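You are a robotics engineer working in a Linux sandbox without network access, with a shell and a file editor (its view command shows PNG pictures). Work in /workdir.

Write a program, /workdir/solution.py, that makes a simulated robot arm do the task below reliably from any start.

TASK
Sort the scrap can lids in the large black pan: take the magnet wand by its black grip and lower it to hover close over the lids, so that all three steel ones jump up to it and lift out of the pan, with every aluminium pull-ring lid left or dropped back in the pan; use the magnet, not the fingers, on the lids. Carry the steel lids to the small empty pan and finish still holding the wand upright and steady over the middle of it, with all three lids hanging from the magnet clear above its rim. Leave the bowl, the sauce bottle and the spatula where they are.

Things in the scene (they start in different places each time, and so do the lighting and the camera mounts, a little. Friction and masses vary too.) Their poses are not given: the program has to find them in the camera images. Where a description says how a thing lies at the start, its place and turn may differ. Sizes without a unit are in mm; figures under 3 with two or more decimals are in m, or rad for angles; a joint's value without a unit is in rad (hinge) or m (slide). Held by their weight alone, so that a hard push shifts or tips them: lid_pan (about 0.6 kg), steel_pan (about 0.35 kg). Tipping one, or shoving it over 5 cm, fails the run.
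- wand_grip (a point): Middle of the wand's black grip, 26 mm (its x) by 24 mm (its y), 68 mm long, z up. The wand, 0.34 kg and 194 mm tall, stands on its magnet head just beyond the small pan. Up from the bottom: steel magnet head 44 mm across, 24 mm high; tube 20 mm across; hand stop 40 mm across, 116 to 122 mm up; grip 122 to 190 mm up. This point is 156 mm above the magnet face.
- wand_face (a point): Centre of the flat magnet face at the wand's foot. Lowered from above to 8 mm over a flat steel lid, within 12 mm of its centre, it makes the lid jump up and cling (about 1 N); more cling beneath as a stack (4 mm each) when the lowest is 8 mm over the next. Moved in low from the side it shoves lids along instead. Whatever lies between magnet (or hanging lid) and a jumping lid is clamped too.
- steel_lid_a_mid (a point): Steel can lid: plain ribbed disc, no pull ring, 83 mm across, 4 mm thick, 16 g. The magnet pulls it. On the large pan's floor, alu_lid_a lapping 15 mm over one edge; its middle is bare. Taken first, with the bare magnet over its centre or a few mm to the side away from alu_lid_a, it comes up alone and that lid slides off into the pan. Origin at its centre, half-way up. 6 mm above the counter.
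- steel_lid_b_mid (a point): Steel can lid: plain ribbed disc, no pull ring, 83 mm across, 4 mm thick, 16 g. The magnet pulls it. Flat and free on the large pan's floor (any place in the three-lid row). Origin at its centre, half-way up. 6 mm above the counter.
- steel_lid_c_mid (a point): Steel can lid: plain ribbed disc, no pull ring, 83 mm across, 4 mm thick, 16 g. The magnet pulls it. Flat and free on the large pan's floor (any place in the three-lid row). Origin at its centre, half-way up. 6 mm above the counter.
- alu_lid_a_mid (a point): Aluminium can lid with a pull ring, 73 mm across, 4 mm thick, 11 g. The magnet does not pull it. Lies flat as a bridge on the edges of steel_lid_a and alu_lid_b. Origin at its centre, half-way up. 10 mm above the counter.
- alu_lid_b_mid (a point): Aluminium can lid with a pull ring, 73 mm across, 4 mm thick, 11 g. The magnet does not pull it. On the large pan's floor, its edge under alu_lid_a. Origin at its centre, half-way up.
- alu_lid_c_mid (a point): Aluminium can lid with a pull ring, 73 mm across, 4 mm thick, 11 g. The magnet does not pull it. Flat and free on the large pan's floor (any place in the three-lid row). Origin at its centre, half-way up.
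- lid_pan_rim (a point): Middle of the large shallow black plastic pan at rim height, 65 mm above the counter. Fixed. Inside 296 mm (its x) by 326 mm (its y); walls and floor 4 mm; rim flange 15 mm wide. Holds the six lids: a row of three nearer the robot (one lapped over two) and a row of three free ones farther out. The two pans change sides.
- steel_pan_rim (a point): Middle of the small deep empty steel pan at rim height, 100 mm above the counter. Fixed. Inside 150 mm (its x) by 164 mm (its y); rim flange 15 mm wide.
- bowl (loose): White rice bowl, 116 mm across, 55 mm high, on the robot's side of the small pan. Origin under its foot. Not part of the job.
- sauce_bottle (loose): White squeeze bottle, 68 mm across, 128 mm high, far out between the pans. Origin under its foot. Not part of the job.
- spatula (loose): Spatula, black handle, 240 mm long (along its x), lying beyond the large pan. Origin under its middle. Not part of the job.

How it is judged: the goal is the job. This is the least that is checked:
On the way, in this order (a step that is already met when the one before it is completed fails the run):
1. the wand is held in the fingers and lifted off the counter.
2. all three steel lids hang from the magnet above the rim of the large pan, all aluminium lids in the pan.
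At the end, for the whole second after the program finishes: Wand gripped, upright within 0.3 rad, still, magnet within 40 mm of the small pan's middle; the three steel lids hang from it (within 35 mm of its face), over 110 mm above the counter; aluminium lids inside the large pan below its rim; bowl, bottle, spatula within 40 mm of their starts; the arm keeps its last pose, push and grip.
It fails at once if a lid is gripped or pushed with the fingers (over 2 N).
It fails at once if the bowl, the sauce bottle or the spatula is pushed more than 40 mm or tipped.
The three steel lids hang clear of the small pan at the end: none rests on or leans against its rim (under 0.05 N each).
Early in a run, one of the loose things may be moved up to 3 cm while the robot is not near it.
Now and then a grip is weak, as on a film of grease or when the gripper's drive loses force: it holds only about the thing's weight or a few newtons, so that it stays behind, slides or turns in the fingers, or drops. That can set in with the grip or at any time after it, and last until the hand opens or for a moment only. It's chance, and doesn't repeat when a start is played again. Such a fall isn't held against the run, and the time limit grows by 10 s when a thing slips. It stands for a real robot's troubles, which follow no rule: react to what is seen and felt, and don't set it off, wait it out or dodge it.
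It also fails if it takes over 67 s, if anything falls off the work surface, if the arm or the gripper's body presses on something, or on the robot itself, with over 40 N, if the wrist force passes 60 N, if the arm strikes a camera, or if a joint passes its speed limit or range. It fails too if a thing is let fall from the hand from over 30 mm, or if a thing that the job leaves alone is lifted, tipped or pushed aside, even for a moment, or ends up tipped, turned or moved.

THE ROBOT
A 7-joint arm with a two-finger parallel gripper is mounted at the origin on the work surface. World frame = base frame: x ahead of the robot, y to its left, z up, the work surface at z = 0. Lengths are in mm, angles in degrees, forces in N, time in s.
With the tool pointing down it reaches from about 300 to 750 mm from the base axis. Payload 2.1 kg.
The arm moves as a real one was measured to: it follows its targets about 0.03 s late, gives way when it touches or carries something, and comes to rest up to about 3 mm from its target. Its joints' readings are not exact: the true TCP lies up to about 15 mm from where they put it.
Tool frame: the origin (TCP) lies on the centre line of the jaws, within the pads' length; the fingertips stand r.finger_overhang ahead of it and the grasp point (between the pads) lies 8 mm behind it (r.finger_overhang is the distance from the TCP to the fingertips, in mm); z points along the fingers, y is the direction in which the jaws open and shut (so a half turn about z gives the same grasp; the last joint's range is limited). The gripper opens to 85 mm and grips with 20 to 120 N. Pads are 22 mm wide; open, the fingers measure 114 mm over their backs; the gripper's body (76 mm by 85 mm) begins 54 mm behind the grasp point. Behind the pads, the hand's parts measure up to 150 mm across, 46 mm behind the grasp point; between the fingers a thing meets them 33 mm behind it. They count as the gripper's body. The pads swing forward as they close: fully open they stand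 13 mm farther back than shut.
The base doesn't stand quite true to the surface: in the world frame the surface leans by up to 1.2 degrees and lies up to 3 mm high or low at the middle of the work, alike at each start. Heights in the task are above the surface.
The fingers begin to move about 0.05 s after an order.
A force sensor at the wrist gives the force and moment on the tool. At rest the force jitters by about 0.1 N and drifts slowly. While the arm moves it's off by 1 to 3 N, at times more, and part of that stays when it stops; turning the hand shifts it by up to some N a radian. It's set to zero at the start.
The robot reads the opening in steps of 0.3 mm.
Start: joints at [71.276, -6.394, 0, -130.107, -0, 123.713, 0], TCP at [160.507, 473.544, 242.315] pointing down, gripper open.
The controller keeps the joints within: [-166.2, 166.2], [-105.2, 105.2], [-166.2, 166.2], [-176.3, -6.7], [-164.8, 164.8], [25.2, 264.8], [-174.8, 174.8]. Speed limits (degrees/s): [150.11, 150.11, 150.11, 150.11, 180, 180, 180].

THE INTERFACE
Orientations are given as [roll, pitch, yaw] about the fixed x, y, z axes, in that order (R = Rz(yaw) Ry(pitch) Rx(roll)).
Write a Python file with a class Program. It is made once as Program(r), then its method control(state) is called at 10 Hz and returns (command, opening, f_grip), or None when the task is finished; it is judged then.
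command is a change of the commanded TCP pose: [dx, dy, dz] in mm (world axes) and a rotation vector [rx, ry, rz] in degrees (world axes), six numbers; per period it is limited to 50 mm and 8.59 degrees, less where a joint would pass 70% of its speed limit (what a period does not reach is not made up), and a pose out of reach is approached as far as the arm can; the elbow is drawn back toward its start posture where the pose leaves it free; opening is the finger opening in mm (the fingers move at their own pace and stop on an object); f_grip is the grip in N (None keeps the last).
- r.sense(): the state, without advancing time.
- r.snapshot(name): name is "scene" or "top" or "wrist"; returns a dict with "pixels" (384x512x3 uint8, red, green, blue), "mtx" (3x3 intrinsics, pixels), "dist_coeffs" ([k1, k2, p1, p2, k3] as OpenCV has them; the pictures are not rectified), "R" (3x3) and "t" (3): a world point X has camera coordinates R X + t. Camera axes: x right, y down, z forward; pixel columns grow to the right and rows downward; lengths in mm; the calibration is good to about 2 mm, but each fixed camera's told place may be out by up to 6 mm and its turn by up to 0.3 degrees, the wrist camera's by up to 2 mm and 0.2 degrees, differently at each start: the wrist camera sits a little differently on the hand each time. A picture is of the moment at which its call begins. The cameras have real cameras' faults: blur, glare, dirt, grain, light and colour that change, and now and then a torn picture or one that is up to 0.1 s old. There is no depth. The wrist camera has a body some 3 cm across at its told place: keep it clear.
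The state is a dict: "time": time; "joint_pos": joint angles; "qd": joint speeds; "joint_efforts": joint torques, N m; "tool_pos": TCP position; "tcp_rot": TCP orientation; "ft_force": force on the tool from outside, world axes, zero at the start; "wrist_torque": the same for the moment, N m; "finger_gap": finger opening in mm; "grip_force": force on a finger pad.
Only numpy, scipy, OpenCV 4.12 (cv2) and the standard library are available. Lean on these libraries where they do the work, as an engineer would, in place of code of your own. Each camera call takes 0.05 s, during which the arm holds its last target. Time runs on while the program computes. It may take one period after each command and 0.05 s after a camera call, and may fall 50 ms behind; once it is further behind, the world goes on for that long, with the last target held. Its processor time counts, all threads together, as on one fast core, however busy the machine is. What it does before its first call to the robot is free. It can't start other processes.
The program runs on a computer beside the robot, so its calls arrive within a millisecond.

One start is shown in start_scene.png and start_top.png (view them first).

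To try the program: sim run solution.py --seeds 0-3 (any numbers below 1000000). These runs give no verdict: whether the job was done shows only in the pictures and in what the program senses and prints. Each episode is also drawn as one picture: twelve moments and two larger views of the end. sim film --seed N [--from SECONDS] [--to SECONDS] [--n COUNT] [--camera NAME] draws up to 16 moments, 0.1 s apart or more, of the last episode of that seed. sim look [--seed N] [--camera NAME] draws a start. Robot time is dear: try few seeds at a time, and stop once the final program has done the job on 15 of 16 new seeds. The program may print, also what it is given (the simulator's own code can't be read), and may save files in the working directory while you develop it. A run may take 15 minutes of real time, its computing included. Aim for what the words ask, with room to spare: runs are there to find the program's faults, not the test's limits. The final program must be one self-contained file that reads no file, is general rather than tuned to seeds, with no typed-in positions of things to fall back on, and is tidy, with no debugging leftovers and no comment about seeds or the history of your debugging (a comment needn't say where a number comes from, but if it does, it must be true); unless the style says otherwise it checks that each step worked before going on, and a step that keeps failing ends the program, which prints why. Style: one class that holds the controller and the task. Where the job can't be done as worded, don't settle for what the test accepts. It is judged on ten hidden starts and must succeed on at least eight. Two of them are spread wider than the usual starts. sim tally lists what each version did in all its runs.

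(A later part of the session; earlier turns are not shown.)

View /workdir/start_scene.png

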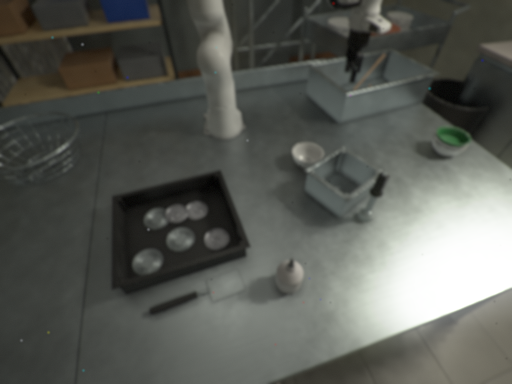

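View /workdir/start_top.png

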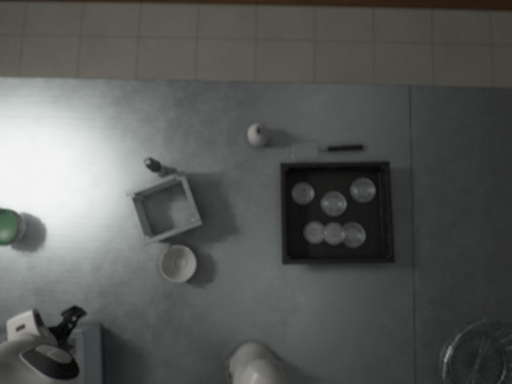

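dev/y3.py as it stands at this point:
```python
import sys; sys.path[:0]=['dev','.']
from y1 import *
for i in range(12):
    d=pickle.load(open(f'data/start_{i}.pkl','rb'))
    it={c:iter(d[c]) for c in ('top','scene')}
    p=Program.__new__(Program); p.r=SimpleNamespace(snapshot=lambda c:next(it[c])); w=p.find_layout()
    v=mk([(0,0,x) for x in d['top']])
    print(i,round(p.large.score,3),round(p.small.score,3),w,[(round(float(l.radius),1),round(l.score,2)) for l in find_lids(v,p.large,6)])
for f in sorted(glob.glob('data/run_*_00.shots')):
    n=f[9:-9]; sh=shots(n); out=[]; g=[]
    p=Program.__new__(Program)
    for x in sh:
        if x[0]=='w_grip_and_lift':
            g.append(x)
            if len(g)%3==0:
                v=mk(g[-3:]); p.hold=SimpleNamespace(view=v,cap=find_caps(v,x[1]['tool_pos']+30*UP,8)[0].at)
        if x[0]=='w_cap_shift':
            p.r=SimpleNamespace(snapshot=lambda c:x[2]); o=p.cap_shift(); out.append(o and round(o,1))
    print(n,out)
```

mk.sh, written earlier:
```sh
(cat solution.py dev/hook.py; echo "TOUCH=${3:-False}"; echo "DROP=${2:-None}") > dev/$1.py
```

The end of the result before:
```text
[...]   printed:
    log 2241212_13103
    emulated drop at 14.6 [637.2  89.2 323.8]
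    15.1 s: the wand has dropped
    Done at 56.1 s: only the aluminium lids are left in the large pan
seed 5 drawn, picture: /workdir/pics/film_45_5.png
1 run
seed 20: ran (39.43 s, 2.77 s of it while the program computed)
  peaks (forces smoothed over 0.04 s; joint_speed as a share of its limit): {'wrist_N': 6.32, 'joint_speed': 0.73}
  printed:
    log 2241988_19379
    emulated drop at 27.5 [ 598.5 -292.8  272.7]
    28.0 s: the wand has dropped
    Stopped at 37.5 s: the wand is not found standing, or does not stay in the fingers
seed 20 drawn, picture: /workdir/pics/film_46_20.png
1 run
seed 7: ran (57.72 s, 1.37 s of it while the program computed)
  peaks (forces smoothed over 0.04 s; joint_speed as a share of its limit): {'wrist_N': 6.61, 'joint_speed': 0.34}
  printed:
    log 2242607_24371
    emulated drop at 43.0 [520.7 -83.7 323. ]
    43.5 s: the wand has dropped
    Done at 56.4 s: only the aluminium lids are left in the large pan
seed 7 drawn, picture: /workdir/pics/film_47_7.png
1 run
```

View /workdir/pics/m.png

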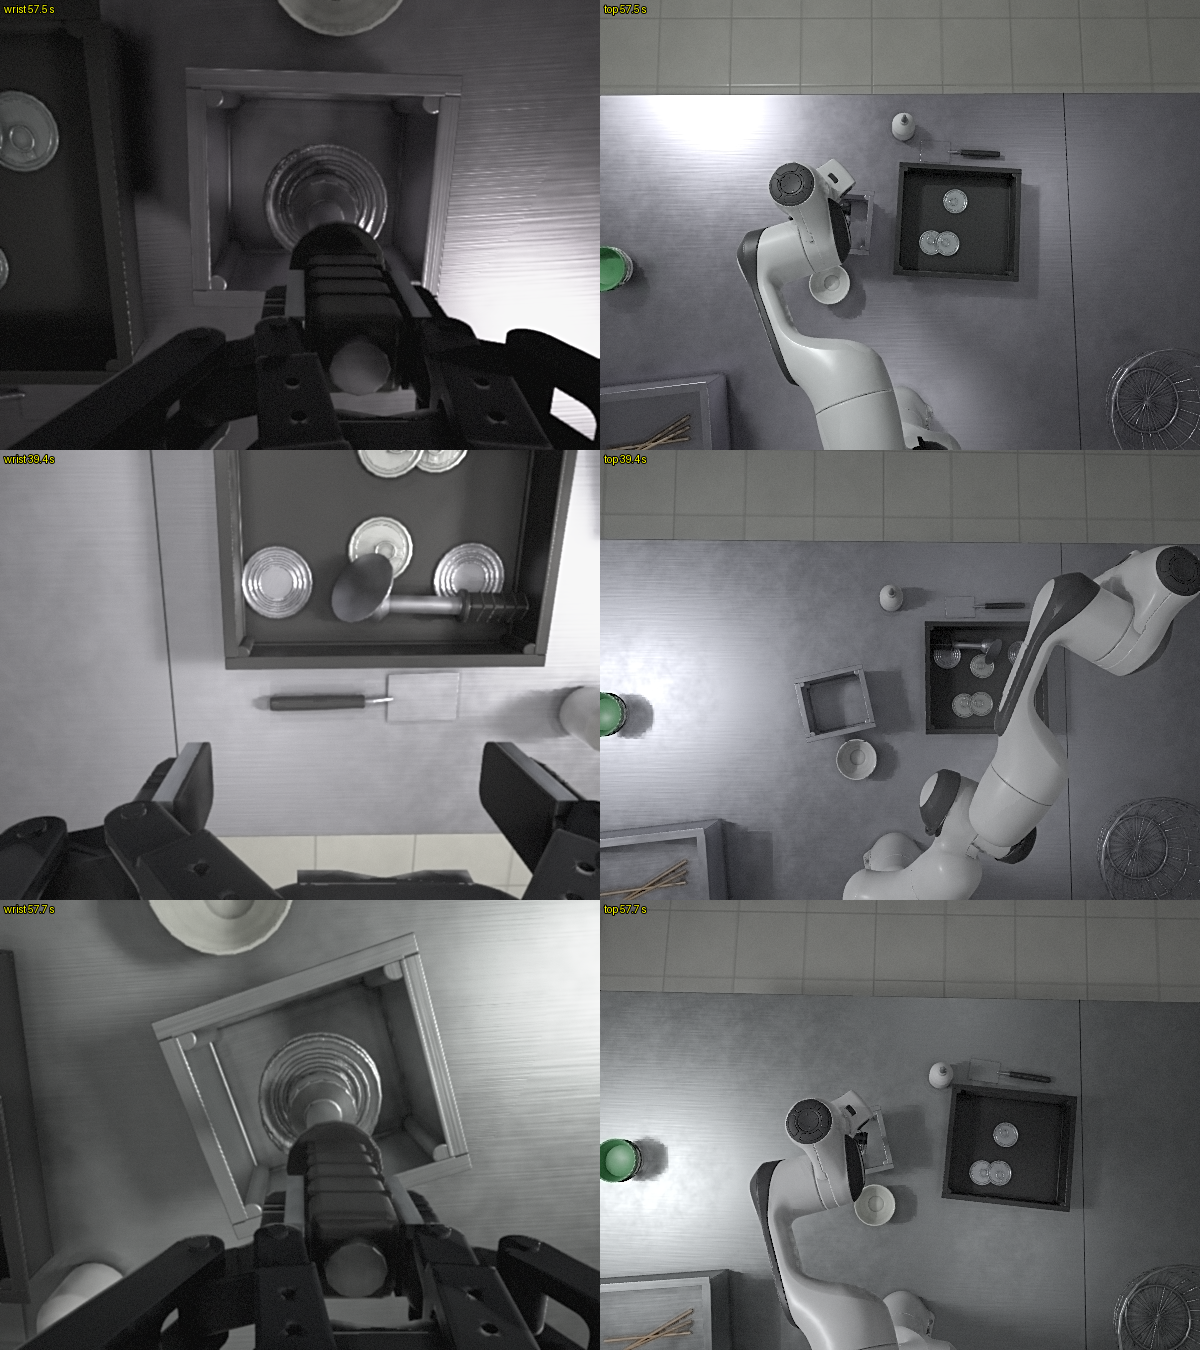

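```bash
cd /workdir; sed -n '1,45p;135,600p' solution.py
```

```text
"""Lift the three steel lids out of the large pan with the magnet wand and hold them over the small pan.

The fixed cameras give the layout. Everything the hand has to reach is then measured with the wrist
camera, which shares the errors of the joint readings. Lengths are in mm, angles in degrees.
"""
from types import SimpleNamespace

import cv2
import numpy as np
from scipy.ndimage import gaussian_filter1d
from scipy.optimize import least_squares
from scipy.spatial.transform import Rotation

# The things
LARGE_RIM, LARGE_EDGES = 65.0, [(163.0, 178.0)]             # rim height, half sizes of the flange's edges
SMALL_RIM, SMALL_EDGES = 100.0, [(75.0, 82.0), (90.0, 97.0)]
FLOOR = 4.0
LID_THICK, STEEL_RADIUS, ALU_RADIUS = 4.0, 41.5, 36.5
LID_MID = FLOOR + LID_THICK / 2
WAND_HEIGHT, CAP_RADIUS = 194.0, 8.0                        # the cap is the bright disc on top of the grip

# The grasp
OPEN, GRIP_FORCE = 85.0, 80.0
GRASP_DEPTH = 30.0                                          # TCP below the cap
HANG = WAND_HEIGHT - GRASP_DEPTH                            # magnet face below the TCP
GAP_RANGE = (20.0, 29.0)                                    # finger gap on the flats of the grip
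SLIP_LIMIT = 2.0                                            # apparent shift of the cap in the hand

# Heights of the magnet face above the counter, and its gap over a lid
WORK_HEIGHT, CARRY_HEIGHT, FINAL_HEIGHT = 110.0, 160.0, 134.0
HOVER_GAP, DRAW_HEIGHT = 9.5, 55.0

RIM_SCORE = 0.012                                           # least edge contrast that counts as a rim
PERIOD, TRIES = 0.1, 4
UP = np.array([0.0, 0.0, 1.0])


def turn(yaw):
    """The 2x2 matrix of a turn about z."""
    return Rotation.from_euler("z", yaw, degrees=True).as_matrix()[:2, :2]


def distance(a, b):
    """Horizontal distance between two points."""
    return float(np.linalg.norm(a[:2] - b[:2]))
    slopes = np.array([cv2.Sobel(plan, cv2.CV_32F, axis, 1 - axis) / 8 for axis in (0, 1)])
    slopes /= np.linalg.norm(slopes, axis=0) + 0.05
    scores = []
    for radius in radii:
        size = int(radius / step) + 3
        offsets = np.mgrid[-size:size + 1, -size:size + 1]
        reach = np.linalg.norm(offsets, axis=0) + 1e-6
        ring = np.exp(-(reach - radius / step) ** 2)
        scores.append(-sum(cv2.filter2D(s, -1, ring / ring.sum() * o / reach, borderType=cv2.BORDER_CONSTANT)
                           for s, o in zip(slopes, offsets)))
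    score, size = np.max(scores, axis=0), np.argmax(scores, axis=0)
    discs = []
    while len(discs) < count and score.max() > least:
        peak = np.unravel_index(score.argmax(), score.shape)
        radius = radii[size[peak]]
        x, y, fitted = fit_circle(view, grid[peak], z, radius, 2.4 * step + 0.3)
        discs.append(SimpleNamespace(at=np.array([x, y, z]), radius=fitted, score=float(score[peak])))
        score[np.linalg.norm(grid - grid[peak], axis=2) < 0.6 * radius] = 0
    return discs


def find_lids(view, pan, z):
    """The lids seen in the large pan, told apart by their diameter."""
    grid = plane_grid(pan.xy, (170, 185), 1.25, pan.yaw)
    lids = [disc for disc in find_discs(view, grid, z, np.arange(35.0, 44.0), 8, 0.34)
            if ALU_RADIUS - 3.5 < disc.radius < STEEL_RADIUS + 3.5]
    for lid in lids:
        lid.steel = lid.radius > STEEL_RADIUS - 1.5 and lid.score > 0.42
    return lids


def aim_point(steel, alu):
    """The middle of a steel lid, moved a little away from any aluminium lid that laps it."""
    lapping = [a for a in alu if distance(a, steel) < STEEL_RADIUS + ALU_RADIUS - 3]
    return steel + sum(2.5 * np.r_[(steel - a)[:2], 0] / distance(a, steel) for a in lapping)


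def find_caps(view, near, half, count=1, radii=(7.0, 7.5, 8.0, 8.5, 9.0)):
    """Discs that look like the wand's cap, within half of the point near."""
    return find_discs(view, plane_grid(near, (half + 10, half + 10), 0.5), near[2], radii, count, 0.4)


def grip_yaw(views, cap):
    """The turn of the grip's flats, within +-45 degrees, from the directions of the edges about the cap."""
    grid = plane_grid(cap, (18, 18), 0.5)
    reach = np.linalg.norm(grid - cap[:2], axis=2)
    vote = 0j
    for view in views:
        plan = sample(view, view.log, grid, cap[2] - 4)
        slope = (cv2.Sobel(plan, cv2.CV_32F, 0, 1) + 1j * cv2.Sobel(plan, cv2.CV_32F, 1, 0))[abs(reach - 13.7) < 3.2]
        weight = np.minimum(np.abs(slope), np.percentile(np.abs(slope), 90)) ** 2
        vote += np.sum(weight * np.exp(4j * np.angle(slope)))
    return float(np.degrees(np.angle(vote)) / 4)


class Program:
    """The task is written as generators that yield one motion command for each control period."""

    def __init__(self, r):
        self.r = r
        self.state = r.sense()
        self.opening = OPEN
        self.pos = np.array(self.state["tool_pos"])         # the commanded pose
        self.rot = Rotation.from_euler("xyz", self.state["tcp_rot"], degrees=True)
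        self.yaw = self.state["tcp_rot"][2]
        self.command = np.zeros(6)
        self.large = self.small = None                      # the pans: xy, yaw, counter height
        self.todo = []                                      # the steel lids left in the large pan
        self.hold = None                                    # how the wand sat in the hand when it was gripped
        self.rests = []                                     # level places for the magnet face, should it slip
        self.tare = 0.0                                     # the force reading with the hand empty
        self.slips = 0
        self.steps = self.task()

    def control(self, state):
        self.state = state
        if self.hold:
            self.watch_grip()
        try:
            self.command = next(self.steps, None)
        except RuntimeError as reason:
            print(f"Stopped at {state['time']:.1f} s: {reason}")
            return None
        if self.command is None:
            return None
        self.pos = self.pos + self.command[:3]
        self.rot = Rotation.from_rotvec(self.command[3:], degrees=True) * self.rot
        return self.command, self.opening, GRIP_FORCE

    def watch_grip(self):
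        """Break off the task if the wand has dropped or the grip has lost its force.

        A sideways move is left to run out, since braking would spin a sliding wand and topple it.
        """
        if self.state["finger_gap"] < GAP_RANGE[0]:
            self.steps = self.resume(self.pick_up_dropped())
        elif self.state["grip_force"] > GRIP_FORCE / 2:
            self.hold.landing = self.pos[:2] + 2 * self.command[:2]
        elif self.hold.trusted and np.linalg.norm(self.command[:2]) < 2:
            self.steps = self.resume(self.regrip())

    @property
    def stack(self):
        """Height of the lids hanging under the magnet."""
        return LID_THICK * (3 - len(self.todo))

    # Motion

    def wait(self, seconds):
        for _ in range(round(seconds / PERIOD)):
            yield np.zeros(6)

    def move(self, target, yaw=None, speed=450.0, accel=1400.0, touch=None):
        """Minimum-jerk move with the tool down. Stops, returning True, if the upward force grows by touch."""
        self.yaw = self.yaw if yaw is None else yaw
        rot = Rotation.from_euler("xyz", [180, 0, self.yaw], degrees=True)
        shift, twist = target - self.pos, (rot * self.rot.inv()).as_rotvec(degrees=True)
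        length, angle = np.linalg.norm(shift), np.linalg.norm(twist)
        seconds = max(1.875 * length / speed, np.sqrt(5.8 * length / accel), angle / 40, np.sqrt(angle / 70), 0.1)
        s = np.linspace(0, 1, int(np.ceil(seconds / PERIOD)) + 1)
        force = self.state["ft_force"][2]
        for share in np.diff(s ** 3 * (10 - 15 * s + 6 * s * s)):
            yield share * np.r_[shift, twist]
            if touch and self.state["ft_force"][2] - force > touch:
                return True
        return False

    def on_target(self, tolerance):
        """Whether the arm is at its commanded pose. If its limits cut a move short, adopt the pose it has."""
        rot = Rotation.from_euler("xyz", self.state["tcp_rot"], degrees=True)
        miss = np.linalg.norm(self.state["tool_pos"] - self.pos)
        if miss < tolerance and (rot * self.rot.inv()).magnitude() < 0.02:
            return True
        self.pos, self.rot = np.array(self.state["tool_pos"]), rot
        return False

    def reach(self, target, yaw=None, needed=True):
        """Move and come to rest, making up any part of the move that was cut short."""
        for _ in range(3 if needed else 1):
            yield from self.move(target, yaw)
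            yield from self.wait(0.2)
            if self.on_target(3):
                return
        if needed:
            raise RuntimeError(f"the arm does not get to {np.round(target)}")

    def creep(self, z, speed, touch):
        """Go straight down to z at a steady speed. Stops, returning True, if the upward force grows by touch."""
        force = self.state["ft_force"][2]
        while self.pos[2] > z + 0.01:
            yield np.array([0, 0, -min(speed * PERIOD, self.pos[2] - z), 0, 0, 0])
            if self.state["ft_force"][2] - force > touch:
                return True
        return False

    def lower(self, z, margin, touch):
        """Go straight down to z, feeling for a touch over the last margin. Returns True if stopped by one.

        An off-centre lid is drawn under the magnet from DRAW_HEIGHT down, which jolts a fast wand.
        """
        top = z + max(DRAW_HEIGHT, margin)
        if self.pos[2] > top + 1 and (yield from self.move(np.r_[self.pos[:2], top], speed=150, accel=800, touch=8)):
            return True
        return (yield from self.creep(z + margin, 35, 12)) or (yield from self.creep(z, 20, touch))

    def brake(self):
        while np.linalg.norm(self.command[:3]) > 3:
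            yield 0.55 * self.command

    def rise(self, z):
        if self.pos[2] < z - 1:
            yield from self.move(np.r_[self.pos[:2], z], speed=250, accel=800)

    # Seeing

    def look(self, camera="wrist", frames=1):
        """An undistorted grey picture with its camera; the median of several frames thins out their faults."""
        shots = [self.r.snapshot(camera) for _ in range(frames)]
        K, R, t = (np.array(shots[frames // 2][key], float) for key in ("mtx", "R", "t"))
        gray = np.median([s["pixels"].mean(axis=2, dtype=np.float32) for s in shots], axis=0)
        gray = cv2.undistort(gray, K, np.array(shots[0]["dist_coeffs"], float))
        black = 2 + 0.06 * np.median(gray[::4, ::4])
        log = np.log(cv2.GaussianBlur(gray, (0, 0), 0.7) + black)
        return SimpleNamespace(K=K, R=R, t=t, eye=-R.T @ t, gray=gray, log=log)

    def stereo(self, target, yaw, baseline):
        """Two wrist views from either side of target, the nearer side first."""
        side = np.r_[turn(yaw) @ [0, baseline / 2], 0]
        views = []
        for place in sorted([target + side, target - side], key=lambda p: distance(p, self.pos)):
            yield from self.reach(place, yaw, needed=False)
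            yield from self.wait(0.1)
            views.append(self.look(frames=3))
        return views

    def find_layout(self):
        """Find both pans with the fixed cameras and return the wand's rough place."""
        top, scene = self.look("top", 3), self.look("scene", 3)
        ahead = np.array([500.0, 0.0])

        def in_reach(grid):
            return (grid[..., 0] > 280) & (np.linalg.norm(grid, axis=2) < 750)

        def beside_large(grid):
            return in_reach(grid) & (np.linalg.norm(grid - self.large.xy, axis=2) > 250)

        self.large = find_rim(top, ahead, (480, 620), 5.0, LARGE_RIM, LARGE_EDGES, range(-36, 37, 3), in_reach, True)
        self.small = find_rim(top, ahead, (450, 600), 3.75, SMALL_RIM, SMALL_EDGES, range(-60, 61, 5), beside_large)
        if min(self.large.score, self.small.score) < RIM_SCORE:
            raise RuntimeError("the two pans are not both seen")
        return find_grip((top, scene), self.small.xy + [130, 0], (90, 140))

    def survey_lids(self):
        """Measure the six lids and list the steel ones, the lapped one first."""
        pan = self.large
        for attempt in range(TRIES):
            spot = pan.xy + turn(pan.yaw) @ [25 + 10 * (-1) ** attempt * attempt, 15]
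            views = yield from self.stereo(np.r_[spot, 310 + 15 * attempt], pan.yaw, 150)
            first, second = (find_lids(view, pan, LID_MID) for view in views)
            lids = []
            for a in first:
                for b in (b for b in second if distance(a.at, b.at) < 12):
                    at, miss = triangulate(views, [a.at, b.at])
                    scale = (views[0].eye[2] - at[2]) / (views[0].eye[2] - LID_MID)
                    if miss < 2.5:
                        lids.append(SimpleNamespace(at=at, radius=scale * (a.radius + b.radius) / 2))
            lids = sorted(lids[:6], key=lambda lid: -lid.radius)
            if len(lids) == 6 and lids[2].radius - lids[3].radius > 2:
                break
        else:
            raise RuntimeError("three steel and three aluminium lids are not told apart")
        steel, alu = [lid.at for lid in lids[:3]], [lid.at for lid in lids[3:]]
        pan.counter = np.mean(steel, axis=0)[2] - LID_MID
        lapped = min(steel, key=lambda s: min(distance(s, a) for a in alu))
        self.todo = [SimpleNamespace(at=s, aim=aim_point(s, alu), tried=False)
                     for s in sorted(steel, key=lambda s: distance(s, lapped))]

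    def locate_wand(self, near, half):
        """The cap's place and the grip's turn, if the wand stands within half of the cap's guessed place."""
        heading = self.yaw if distance(near, self.pos) < 150 else np.degrees(np.arctan2(near[1], near[0]))
        height = max(70, 1.5 * half)
        yield from self.rise(near[2] + 60)
        views = yield from self.stereo(near + np.r_[turn(heading) @ [0.3 * (height - 70), 15], height], heading, 70)
        first, second = (find_caps(view, near, half, 5) for view in views)
        for a, b in sorted(((a, b) for a in first for b in second), key=lambda p: -p[0].score - p[1].score):
            cap, miss = triangulate(views, [a.at, b.at])
            radius = (a.radius + b.radius) / 2 * (views[0].eye[2] - cap[2]) / (views[0].eye[2] - near[2])
            if miss < 1.5 and abs(cap[2] - near[2]) < 25 and abs(radius - CAP_RADIUS) < 1:
                return cap, (grip_yaw(views, cap) - heading + 45) % 90 - 45 + heading
        return None

    def cap_shift(self):
        """How far the cap seems to have moved in the hand since it was gripped; None if it is not seen."""
        view = self.look()
        view.R, view.t, view.eye = self.hold.view.R, self.hold.view.t, self.hold.view.eye
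        # A sliding cap seems to move toward the camera's foot; beyond it lies a bright gap between the fingers.
        farthest = distance(self.hold.cap, view.eye) + 6
        caps = [cap for cap in find_caps(view, self.hold.cap, 20, 3, radii=(6.0, 7.0, 8.0))
                if distance(cap.at, view.eye) < farthest and 5.3 < cap.radius < 9]
        return distance(caps[0].at, self.hold.cap) if caps else None

    def slipped(self):
        """Whether the grip has lost its force, or two pictures running show the wand moved in the fingers."""
        weak = self.state["grip_force"] < GRIP_FORCE / 2
        return weak or all((self.cap_shift() or 0) > SLIP_LIMIT for _ in range(2))

    # The wand

    def take_wand(self, near, half):
        """Grip the standing wand, whose cap lies within half of near, from above and lift it a little."""
        for _ in range(TRIES):
            found = yield from self.locate_wand(near, half)
            if found and half > 60:
                found = yield from self.locate_wand(found[0], 20)
            if found is None:
                half = min(half + 40, 150)
                continue
            (near, yaw), half = found, 20
            yield from self.reach(near + 30 * UP, yaw)
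            caps = find_caps(self.look(), near, 8)
            if not caps:
                continue
            near = caps[0].at
            self.rests = [near - WAND_HEIGHT * UP]
            if self.small.counter is None:
                self.small.counter = near[2] - WAND_HEIGHT
            for lid in self.todo:
                lid.tried |= distance(lid.at, near) < 25
            yield from self.move(near + 30 * UP)
            blocked = yield from self.move(near - GRASP_DEPTH * UP, speed=150, touch=8)
            if not blocked and (yield from self.grip_and_lift(near)):
                return
            yield from self.release()
        raise RuntimeError("the wand is not found standing, or does not stay in the fingers")

    def weigh(self):
        """The downward force on the tool, averaged over three periods."""
        total = 0.0
        for _ in range(3):
            yield np.zeros(6)
            total -= self.state["ft_force"][2]
        return total / 3

    def grip_and_lift(self, cap):
        """Close on the grip and check that the wand comes up with the hand; if not, go back down."""
        self.tare = yield from self.weigh()
        self.opening = 0.0
        yield from self.wait(0.7)
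        if not GAP_RANGE[0] < self.state["finger_gap"] < GAP_RANGE[1]:
            return False
        view = self.look(frames=3)
        caps = find_caps(view, cap, 8)
        self.hold = SimpleNamespace(view=view, cap=caps[0].at if caps else cap, landing=cap[:2], trusted=False)
        z = self.pos[2]
        yield from self.rise(z + 15)
        weight = (yield from self.weigh()) - self.tare
        if weight > 1.5 and not self.slipped():
            self.hold.trusted = True
            return True
        print(f"{self.state['time']:.1f} s: the wand did not come up firmly (felt {weight:.1f} N)")
        yield from self.lower(z, 15, 6)
        return False

    def release(self):
        self.hold = None
        self.opening = OPEN
        yield from self.wait(0.5)

    def count_slip(self, what):
        print(f"{self.state['time']:.1f} s: the wand {what}")
        self.slips += 1
        if self.slips > TRIES:
            raise RuntimeError("the wand keeps slipping")

    def regrip(self):
        """Stand the wand on the nearest resting place, let go and take it afresh."""
        self.count_slip("is slipping in the fingers")
        self.hold.trusted = False
        yield from self.brake()
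        rest = min(self.rests, key=lambda place: distance(place, self.pos))
        yield from self.move(np.r_[rest[:2], self.pos[2]], speed=300, accel=600)
        slide = min(2 * (self.cap_shift() or 20), 45)
        touched = yield from self.lower(rest[2] + HANG - 6, slide + 14, 4)
        if not touched and (yield from self.weigh()) - self.tare > 2:
            raise RuntimeError("no support is felt under the wand")
        yield from self.release()
        yield from self.take_wand(rest + WAND_HEIGHT * UP, 25)

    def pick_up_dropped(self):
        self.count_slip("has dropped")
        near = np.r_[self.hold.landing, WAND_HEIGHT + FLOOR + self.stack]
        self.hold = None
        yield from self.brake()
        yield from self.release()
        yield from self.take_wand(near, 110)

    def resume(self, recovery):
        yield from recovery
        yield from self.sort_lids()

    def check_grip(self):
        """Regrip if the wand has slid. Returns True if that was needed."""
        if not self.slipped():
            return False
        yield from self.regrip()
        return True

    def in_large_pan(self, xy):
        return bool(np.all(np.abs((xy[:2] - self.large.xy) @ turn(self.large.yaw)) < [135, 150]))

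    def carry(self, xy, z, rest):
        """Bring the magnet face to (xy, z), high over everything unless the way stays inside the large pan.

        rest is a place near the goal where the wand may be stood if it slips.
        """
        while True:
            self.rests = [min(self.rests, key=lambda place: distance(place, self.pos)), rest]
            inside = self.in_large_pan(self.pos) and self.in_large_pan(xy)
            level = HANG + (z if inside else max(z, CARRY_HEIGHT))
            if distance(self.pos, xy) > 30 or self.pos[2] < z + HANG - 5:
                yield from self.rise(level)
                if not self.on_target(6):
                    yield from self.reach(np.r_[self.pos[:2] * 0.98, level])
                if (yield from self.check_grip()):
                    continue
                yield from self.move(np.r_[xy[:2], level], self.large.yaw, speed=350, accel=700)
            yield from self.reach(np.r_[xy[:2], z + HANG])
            if not (yield from self.check_grip()):
                return

    # The lids

    def touch_point(self, lid):
        """Where the magnet face would be with the hanging lids resting on this lid."""
        return lid.aim + (LID_THICK / 2 + self.stack) * UP

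    def inspect(self, lid):
        """Hold the wand beside a steel lid's place and measure the lid. Returns whether it is there."""
        pan = self.large
        x, y = (lid.at[:2] - pan.xy) @ turn(pan.yaw)
        aside = -np.sign(y if abs(y) > 40 else lid.at[1])
        spot = pan.xy + turn(pan.yaw) @ [np.clip(x, -70, 70), np.clip(y + 120 * aside, -115, 115)]
        yield from self.carry(spot, pan.counter + WORK_HEIGHT, self.touch_point(lid))
        view = self.look(frames=3)
        magnet = on_level(view, self.pos - HANG * UP, lid.at[2])
        seen = [disc for disc in find_lids(view, pan, lid.at[2]) if distance(disc.at, magnet) > 30]
        steel = [disc.at for disc in seen if disc.steel and distance(disc.at, lid.at) < 45]
        if steel:
            alu = [disc.at for disc in seen if disc.score > 0.45 and abs(disc.radius - ALU_RADIUS) < 2.5]
            lid.at, lid.aim = steel[0], aim_point(steel[0], alu)
        return bool(steel)

    def collect(self, lid):
        """Hover over a steel lid, lower each time, until it is seen to have left the pan's floor."""
        gap = HOVER_GAP
        for attempt in range(TRIES + 1):
            if not (yield from self.inspect(lid)) and lid.tried:
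                return
            if attempt == TRIES:
                raise RuntimeError("a steel lid does not come up to the magnet")
            yield from self.carry(lid.aim, self.large.counter + WORK_HEIGHT, self.touch_point(lid))
            lid.tried = True
            if not (yield from self.lower(self.touch_point(lid)[2] + HANG + gap, 10, 2)):
                yield from self.wait(0.3)
                gap -= 3

    def present(self):
        """Carry the lids over the small pan, centre on its rim and come down to the final height."""
        pan = self.small
        floor = pan.counter + FLOOR + self.stack
        yield from self.carry(pan.xy, pan.counter + CARRY_HEIGHT, np.r_[pan.xy, floor])
        rim = find_rim(self.look(frames=3), pan.xy, (140, 140), 1.5, pan.counter + SMALL_RIM, SMALL_EDGES,
                       pan.yaw + np.arange(-6, 7, 1.5), lambda grid: np.linalg.norm(grid - pan.xy, axis=2) < 35)
        if rim.score > RIM_SCORE:
            pan.xy = rim.xy
        self.rests = [np.r_[pan.xy, floor]]
        yield from self.carry(pan.xy, pan.counter + FINAL_HEIGHT, self.rests[0])

    def sort_lids(self):
        """Collect the steel lids and present them, then check from above what is left in the large pan."""
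        for _ in range(2):
            while self.todo:
                yield from self.collect(self.todo[0])
                self.todo.pop(0)
            yield from self.present()
            left = find_lids(self.look("top", 3), self.large, self.large.counter + LID_MID)
            self.todo = [SimpleNamespace(at=lid.at, aim=lid.at, tried=True) for lid in left if lid.steel][:3]
            yield from self.wait(0.1)
            if not (yield from self.check_grip()) and not self.todo:
                break
        else:
            raise RuntimeError("the steel lids are not all brought over the small pan")
        if len(left) < 3:
            raise RuntimeError(f"only {len(left)} of the aluminium lids are seen in the large pan")
        print(f"Done at {self.state['time']:.1f} s: only the aluminium lids are left in the large pan")

    def task(self):
        wand = self.find_layout()
        yield from self.move(self.pos + 50 * UP)
        yield from self.survey_lids()
        yield from self.take_wand(np.r_[wand, WAND_HEIGHT], 55)
        yield from self.sort_lids()
```

```bash
cd /workdir; python3 - <<'E'
s=open('solution.py').read()
def rep(a,b):
    global s
    assert s.count(a)==1,a
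    s=s.replace(a,b)
rep('''# Heights of the magnet face above the counter, and its gap over a lid
WORK_HEIGHT, CARRY_HEIGHT, FINAL_HEIGHT = 110.0, 160.0, 134.0
HOVER_GAP, DRAW_HEIGHT = 9.5, 55.0
''','''# Heights of the magnet face
WORK_HEIGHT = 110.0                                         # for sideways moves over the lids, which lower ones shove
CARRY_HEIGHT = 160.0                                        # clear of both pans and the bottle
FINAL_HEIGHT = 136.0
HOVER_GAP = 9.5                                             # over a lid's measured top; the true gap is some 3 mm less
DRAW_ZONE = 55.0                                            # last part of a descent, where a lid is drawn to the axis
''')
rep('''        An off-centre lid is drawn under the magnet from DRAW_HEIGHT down, which jolts a fast wand.
''','''        The draw zone is passed slowly, since a lid being drawn under the magnet jolts a fast wand.
''')
rep("max(DRAW_HEIGHT, margin)","max(DRAW_ZONE, margin)")
rep("speed=150, accel=800, touch=8","speed=150, touch=8")
rep("speed=450.0, accel=1400.0, touch=None):","speed=450.0, touch=None):")
rep('''        seconds = max(1.875''','''        accel = 700 if self.hold else 1400
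        seconds = max(1.875''')
rep("speed=250, accel=800)","speed=250)")
rep("speed=300, accel=600)","speed=300)")
rep("speed=350, accel=700)","speed=350)")
rep('''        for _ in range(3 if needed else 1):''','''        for tolerance in (3, 3, 6) if needed else (6,):''')
rep("self.on_target(3):","self.on_target(tolerance):")
rep('''        size = int(radius / step) + 3
        offsets = np.mgrid[-size:size + 1, -size:size + 1]''','''        half = int(radius / step) + 3
        offsets = np.mgrid[-half:half + 1, -half:half + 1]''')
rep("self.small.xy + [130, 0], (90, 140))","self.small.xy + [135, 0], (90, 160))")
rep("            yield from self.wait(0.1)\n            if not (yield from self.check_grip()) and","            yield from self.wait(0.3)\n            if not (yield from self.check_grip()) and")
rep('''                if not self.on_target(6):
''','''                if not self.on_target(6):                   # at full stretch the height is only reached farther in
''')
open('solution.py','w').write(s)
E
python3 dev/y3.py | head -12 | cut -c1-40; awk 'length>120' solution.py
sh dev/mk.sh t; cat >> dev/t.py <<'E'
_H=Program
class Program(_H):
    def slipped(s):
        if s.stack==12 and s.pos[2]<310 and distance(s.pos,s.small.xy)<5 and not s.slips: return True
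        return _H.slipped(s)
E
sim run dev/t.py --seeds 22-22
```

```text
0 0.033 0.058 [ 623.9  -277.14] [(36.9, 
1 0.03 0.054 [698.25  85.03] [(36.8, 0.6
2 0.04 0.059 [581.96 255.12] [(36.8, 0.6
3 0.038 0.042 [ 679.02 -150.2 ] [(37.0, 
4 0.034 0.061 [672.59 222.68] [(37.7, 0.
5 0.026 0.046 [684.75 149.8 ] [(36.7, 0.
6 0.04 0.049 [ 655.28 -258.66] [(43.2, 0
7 0.035 0.061 [616.14 154.63] [(37.2, 0.
8 0.04 0.057 [ 598.07 -264.35] [(36.9, 0
9 0.032 0.051 [ 643.25 -214.  ] [(41.9, 
10 0.034 0.066 [547.89 171.97] [(37.1, 0
11 0.031 0.038 [ 563.65 -326.68] [(41.6,
seed 22: ran (61.08 s, 1.27 s of it while the program computed)
  peaks (forces smoothed over 0.04 s; joint_speed as a share of its limit): {'wrist_N': 7.06, 'joint_speed': 0.32}
  printed:
    log 2244103_30713
    47.2 s: the wand is slipping in the fingers
    50.0 lower to 174.2: touched True at 180.1
    Done at 59.7 s: only the aluminium lids are left in the large pan
seed 22 drawn, picture: /workdir/pics/film_48_22.png
1 run
```

```bash
cd /workdir; sim run solution.py --seeds 100-115 | tee /tmp/final | grep -v -E "drawn|printed:" | sed 's/(forces smoothed.*limit)//'; python3 - <<'E'
import cv2,numpy as np,re
fs=re.findall(r'seed (\d+) drawn, picture: (\S+)',open('/tmp/final').read())
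ims=[]
for n,f in fs:
    im=cv2.imread(f)[675:]; im=(255*(im/255.)**.7).astype(np.uint8); im=cv2.resize(im,None,fx=.8,fy=.8,interpolation=cv2.INTER_AREA); cv2.putText(im,n,(100,30),0,1,(0,255,255),2); ims.append(im)
for k in (0,1): cv2.imwrite(f'pics/fin{k}.png',np.vstack([np.hstack(ims[i:i+2]) for i in range(8*k,8*k+8,2)]))
E
```

View /workdir/pics/fin0.png

View /workdir/pics/fin1.png

```text
seed 100: ran (47.26 s, 1.11 s of it while the program computed)
  peaks : {'wrist_N': 4.94, 'joint_speed': 0.33}
    Done at 45.9 s: only the aluminium lids are left in the large pan
seed 101: ran (49.69 s, 1.14 s of it while the program computed)
  peaks : {'wrist_N': 6.33, 'joint_speed': 0.24}
    Done at 48.3 s: only the aluminium lids are left in the large pan
seed 102: ran (45.78 s, 1.02 s of it while the program computed)
  peaks : {'wrist_N': 5.96, 'joint_speed': 0.32}
    Done at 44.4 s: only the aluminium lids are left in the large pan
seed 103: ran (49.11 s, 1.06 s of it while the program computed)
  peaks : {'wrist_N': 4.82, 'joint_speed': 0.3}
    Done at 47.8 s: only the aluminium lids are left in the large pan
seed 104: ran (45.67 s, 1.22 s of it while the program computed)
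  peaks : {'wrist_N': 5.76, 'joint_speed': 0.4}
    Done at 44.3 s: only the aluminium lids are left in the large pan
seed 105: ran (46.45 s, 1.2 s of it while the program computed)
  peaks : {'wrist_N': 5.79, 'joint_speed': 0.34}
    Done at 45.1 s: only the aluminium lids are left in the large pan
seed 106: ran (50.23 s, 1.28 s of it while the program computed)
  peaks : {'wrist_N': 5.2, 'joint_speed': 0.33}
    Done at 48.9 s: only the aluminium lids are left in the large pan
seed 107: ran (45.23 s, 1.28 s of it while the program computed)
  peaks : {'wrist_N': 5.55, 'joint_speed': 0.32}
    Done at 43.9 s: only the aluminium lids are left in the large pan
seed 108: ran (53.84 s, 1.34 s of it while the program computed)
  peaks : {'wrist_N': 15.01, 'joint_speed': 0.34}
    Done at 52.5 s: only the aluminium lids are left in the large pan
seed 109: ran (48.71 s, 1.31 s of it while the program computed)
  peaks : {'wrist_N': 5.26, 'joint_speed': 0.38}
    Done at 47.4 s: only the aluminium lids are left in the large pan
seed 110: ran (49.32 s, 1.12 s of it while the program computed)
  peaks : {'wrist_N': 5.14, 'joint_speed': 0.34}
    Done at 48.0 s: only the aluminium lids are left in the large pan
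seed 111: ran (45.39 s, 1.04 s of it while the program computed)
  peaks : {'wrist_N': 6.19, 'joint_speed': 0.35}
    Done at 44.0 s: only the aluminium lids are left in the large pan
seed 112: ran (47.09 s, 1.14 s of it while the program computed)
  peaks : {'wrist_N': 5.69, 'joint_speed': 0.37}
    Done at 45.7 s: only the aluminium lids are left in the large pan
seed 113: ran (55.13 s, 1.12 s of it while the program computed)
  peaks : {'wrist_N': 6.31, 'joint_speed': 0.33}
    16.7 s: the wand is slipping in the fingers
    Done at 53.8 s: only the aluminium lids are left in the large pan
seed 114: ran (47.33 s, 1.07 s of it while the program computed)
  peaks : {'wrist_N': 5.49, 'joint_speed': 0.31}
    Done at 46.0 s: only the aluminium lids are left in the large pan
seed 115: ran (46.02 s, 1.17 s of it while the program computed)
  peaks : {'wrist_N': 5.99, 'joint_speed': 0.28}
    Done at 44.7 s: only the aluminium lids are left in the large pan
16 run
```

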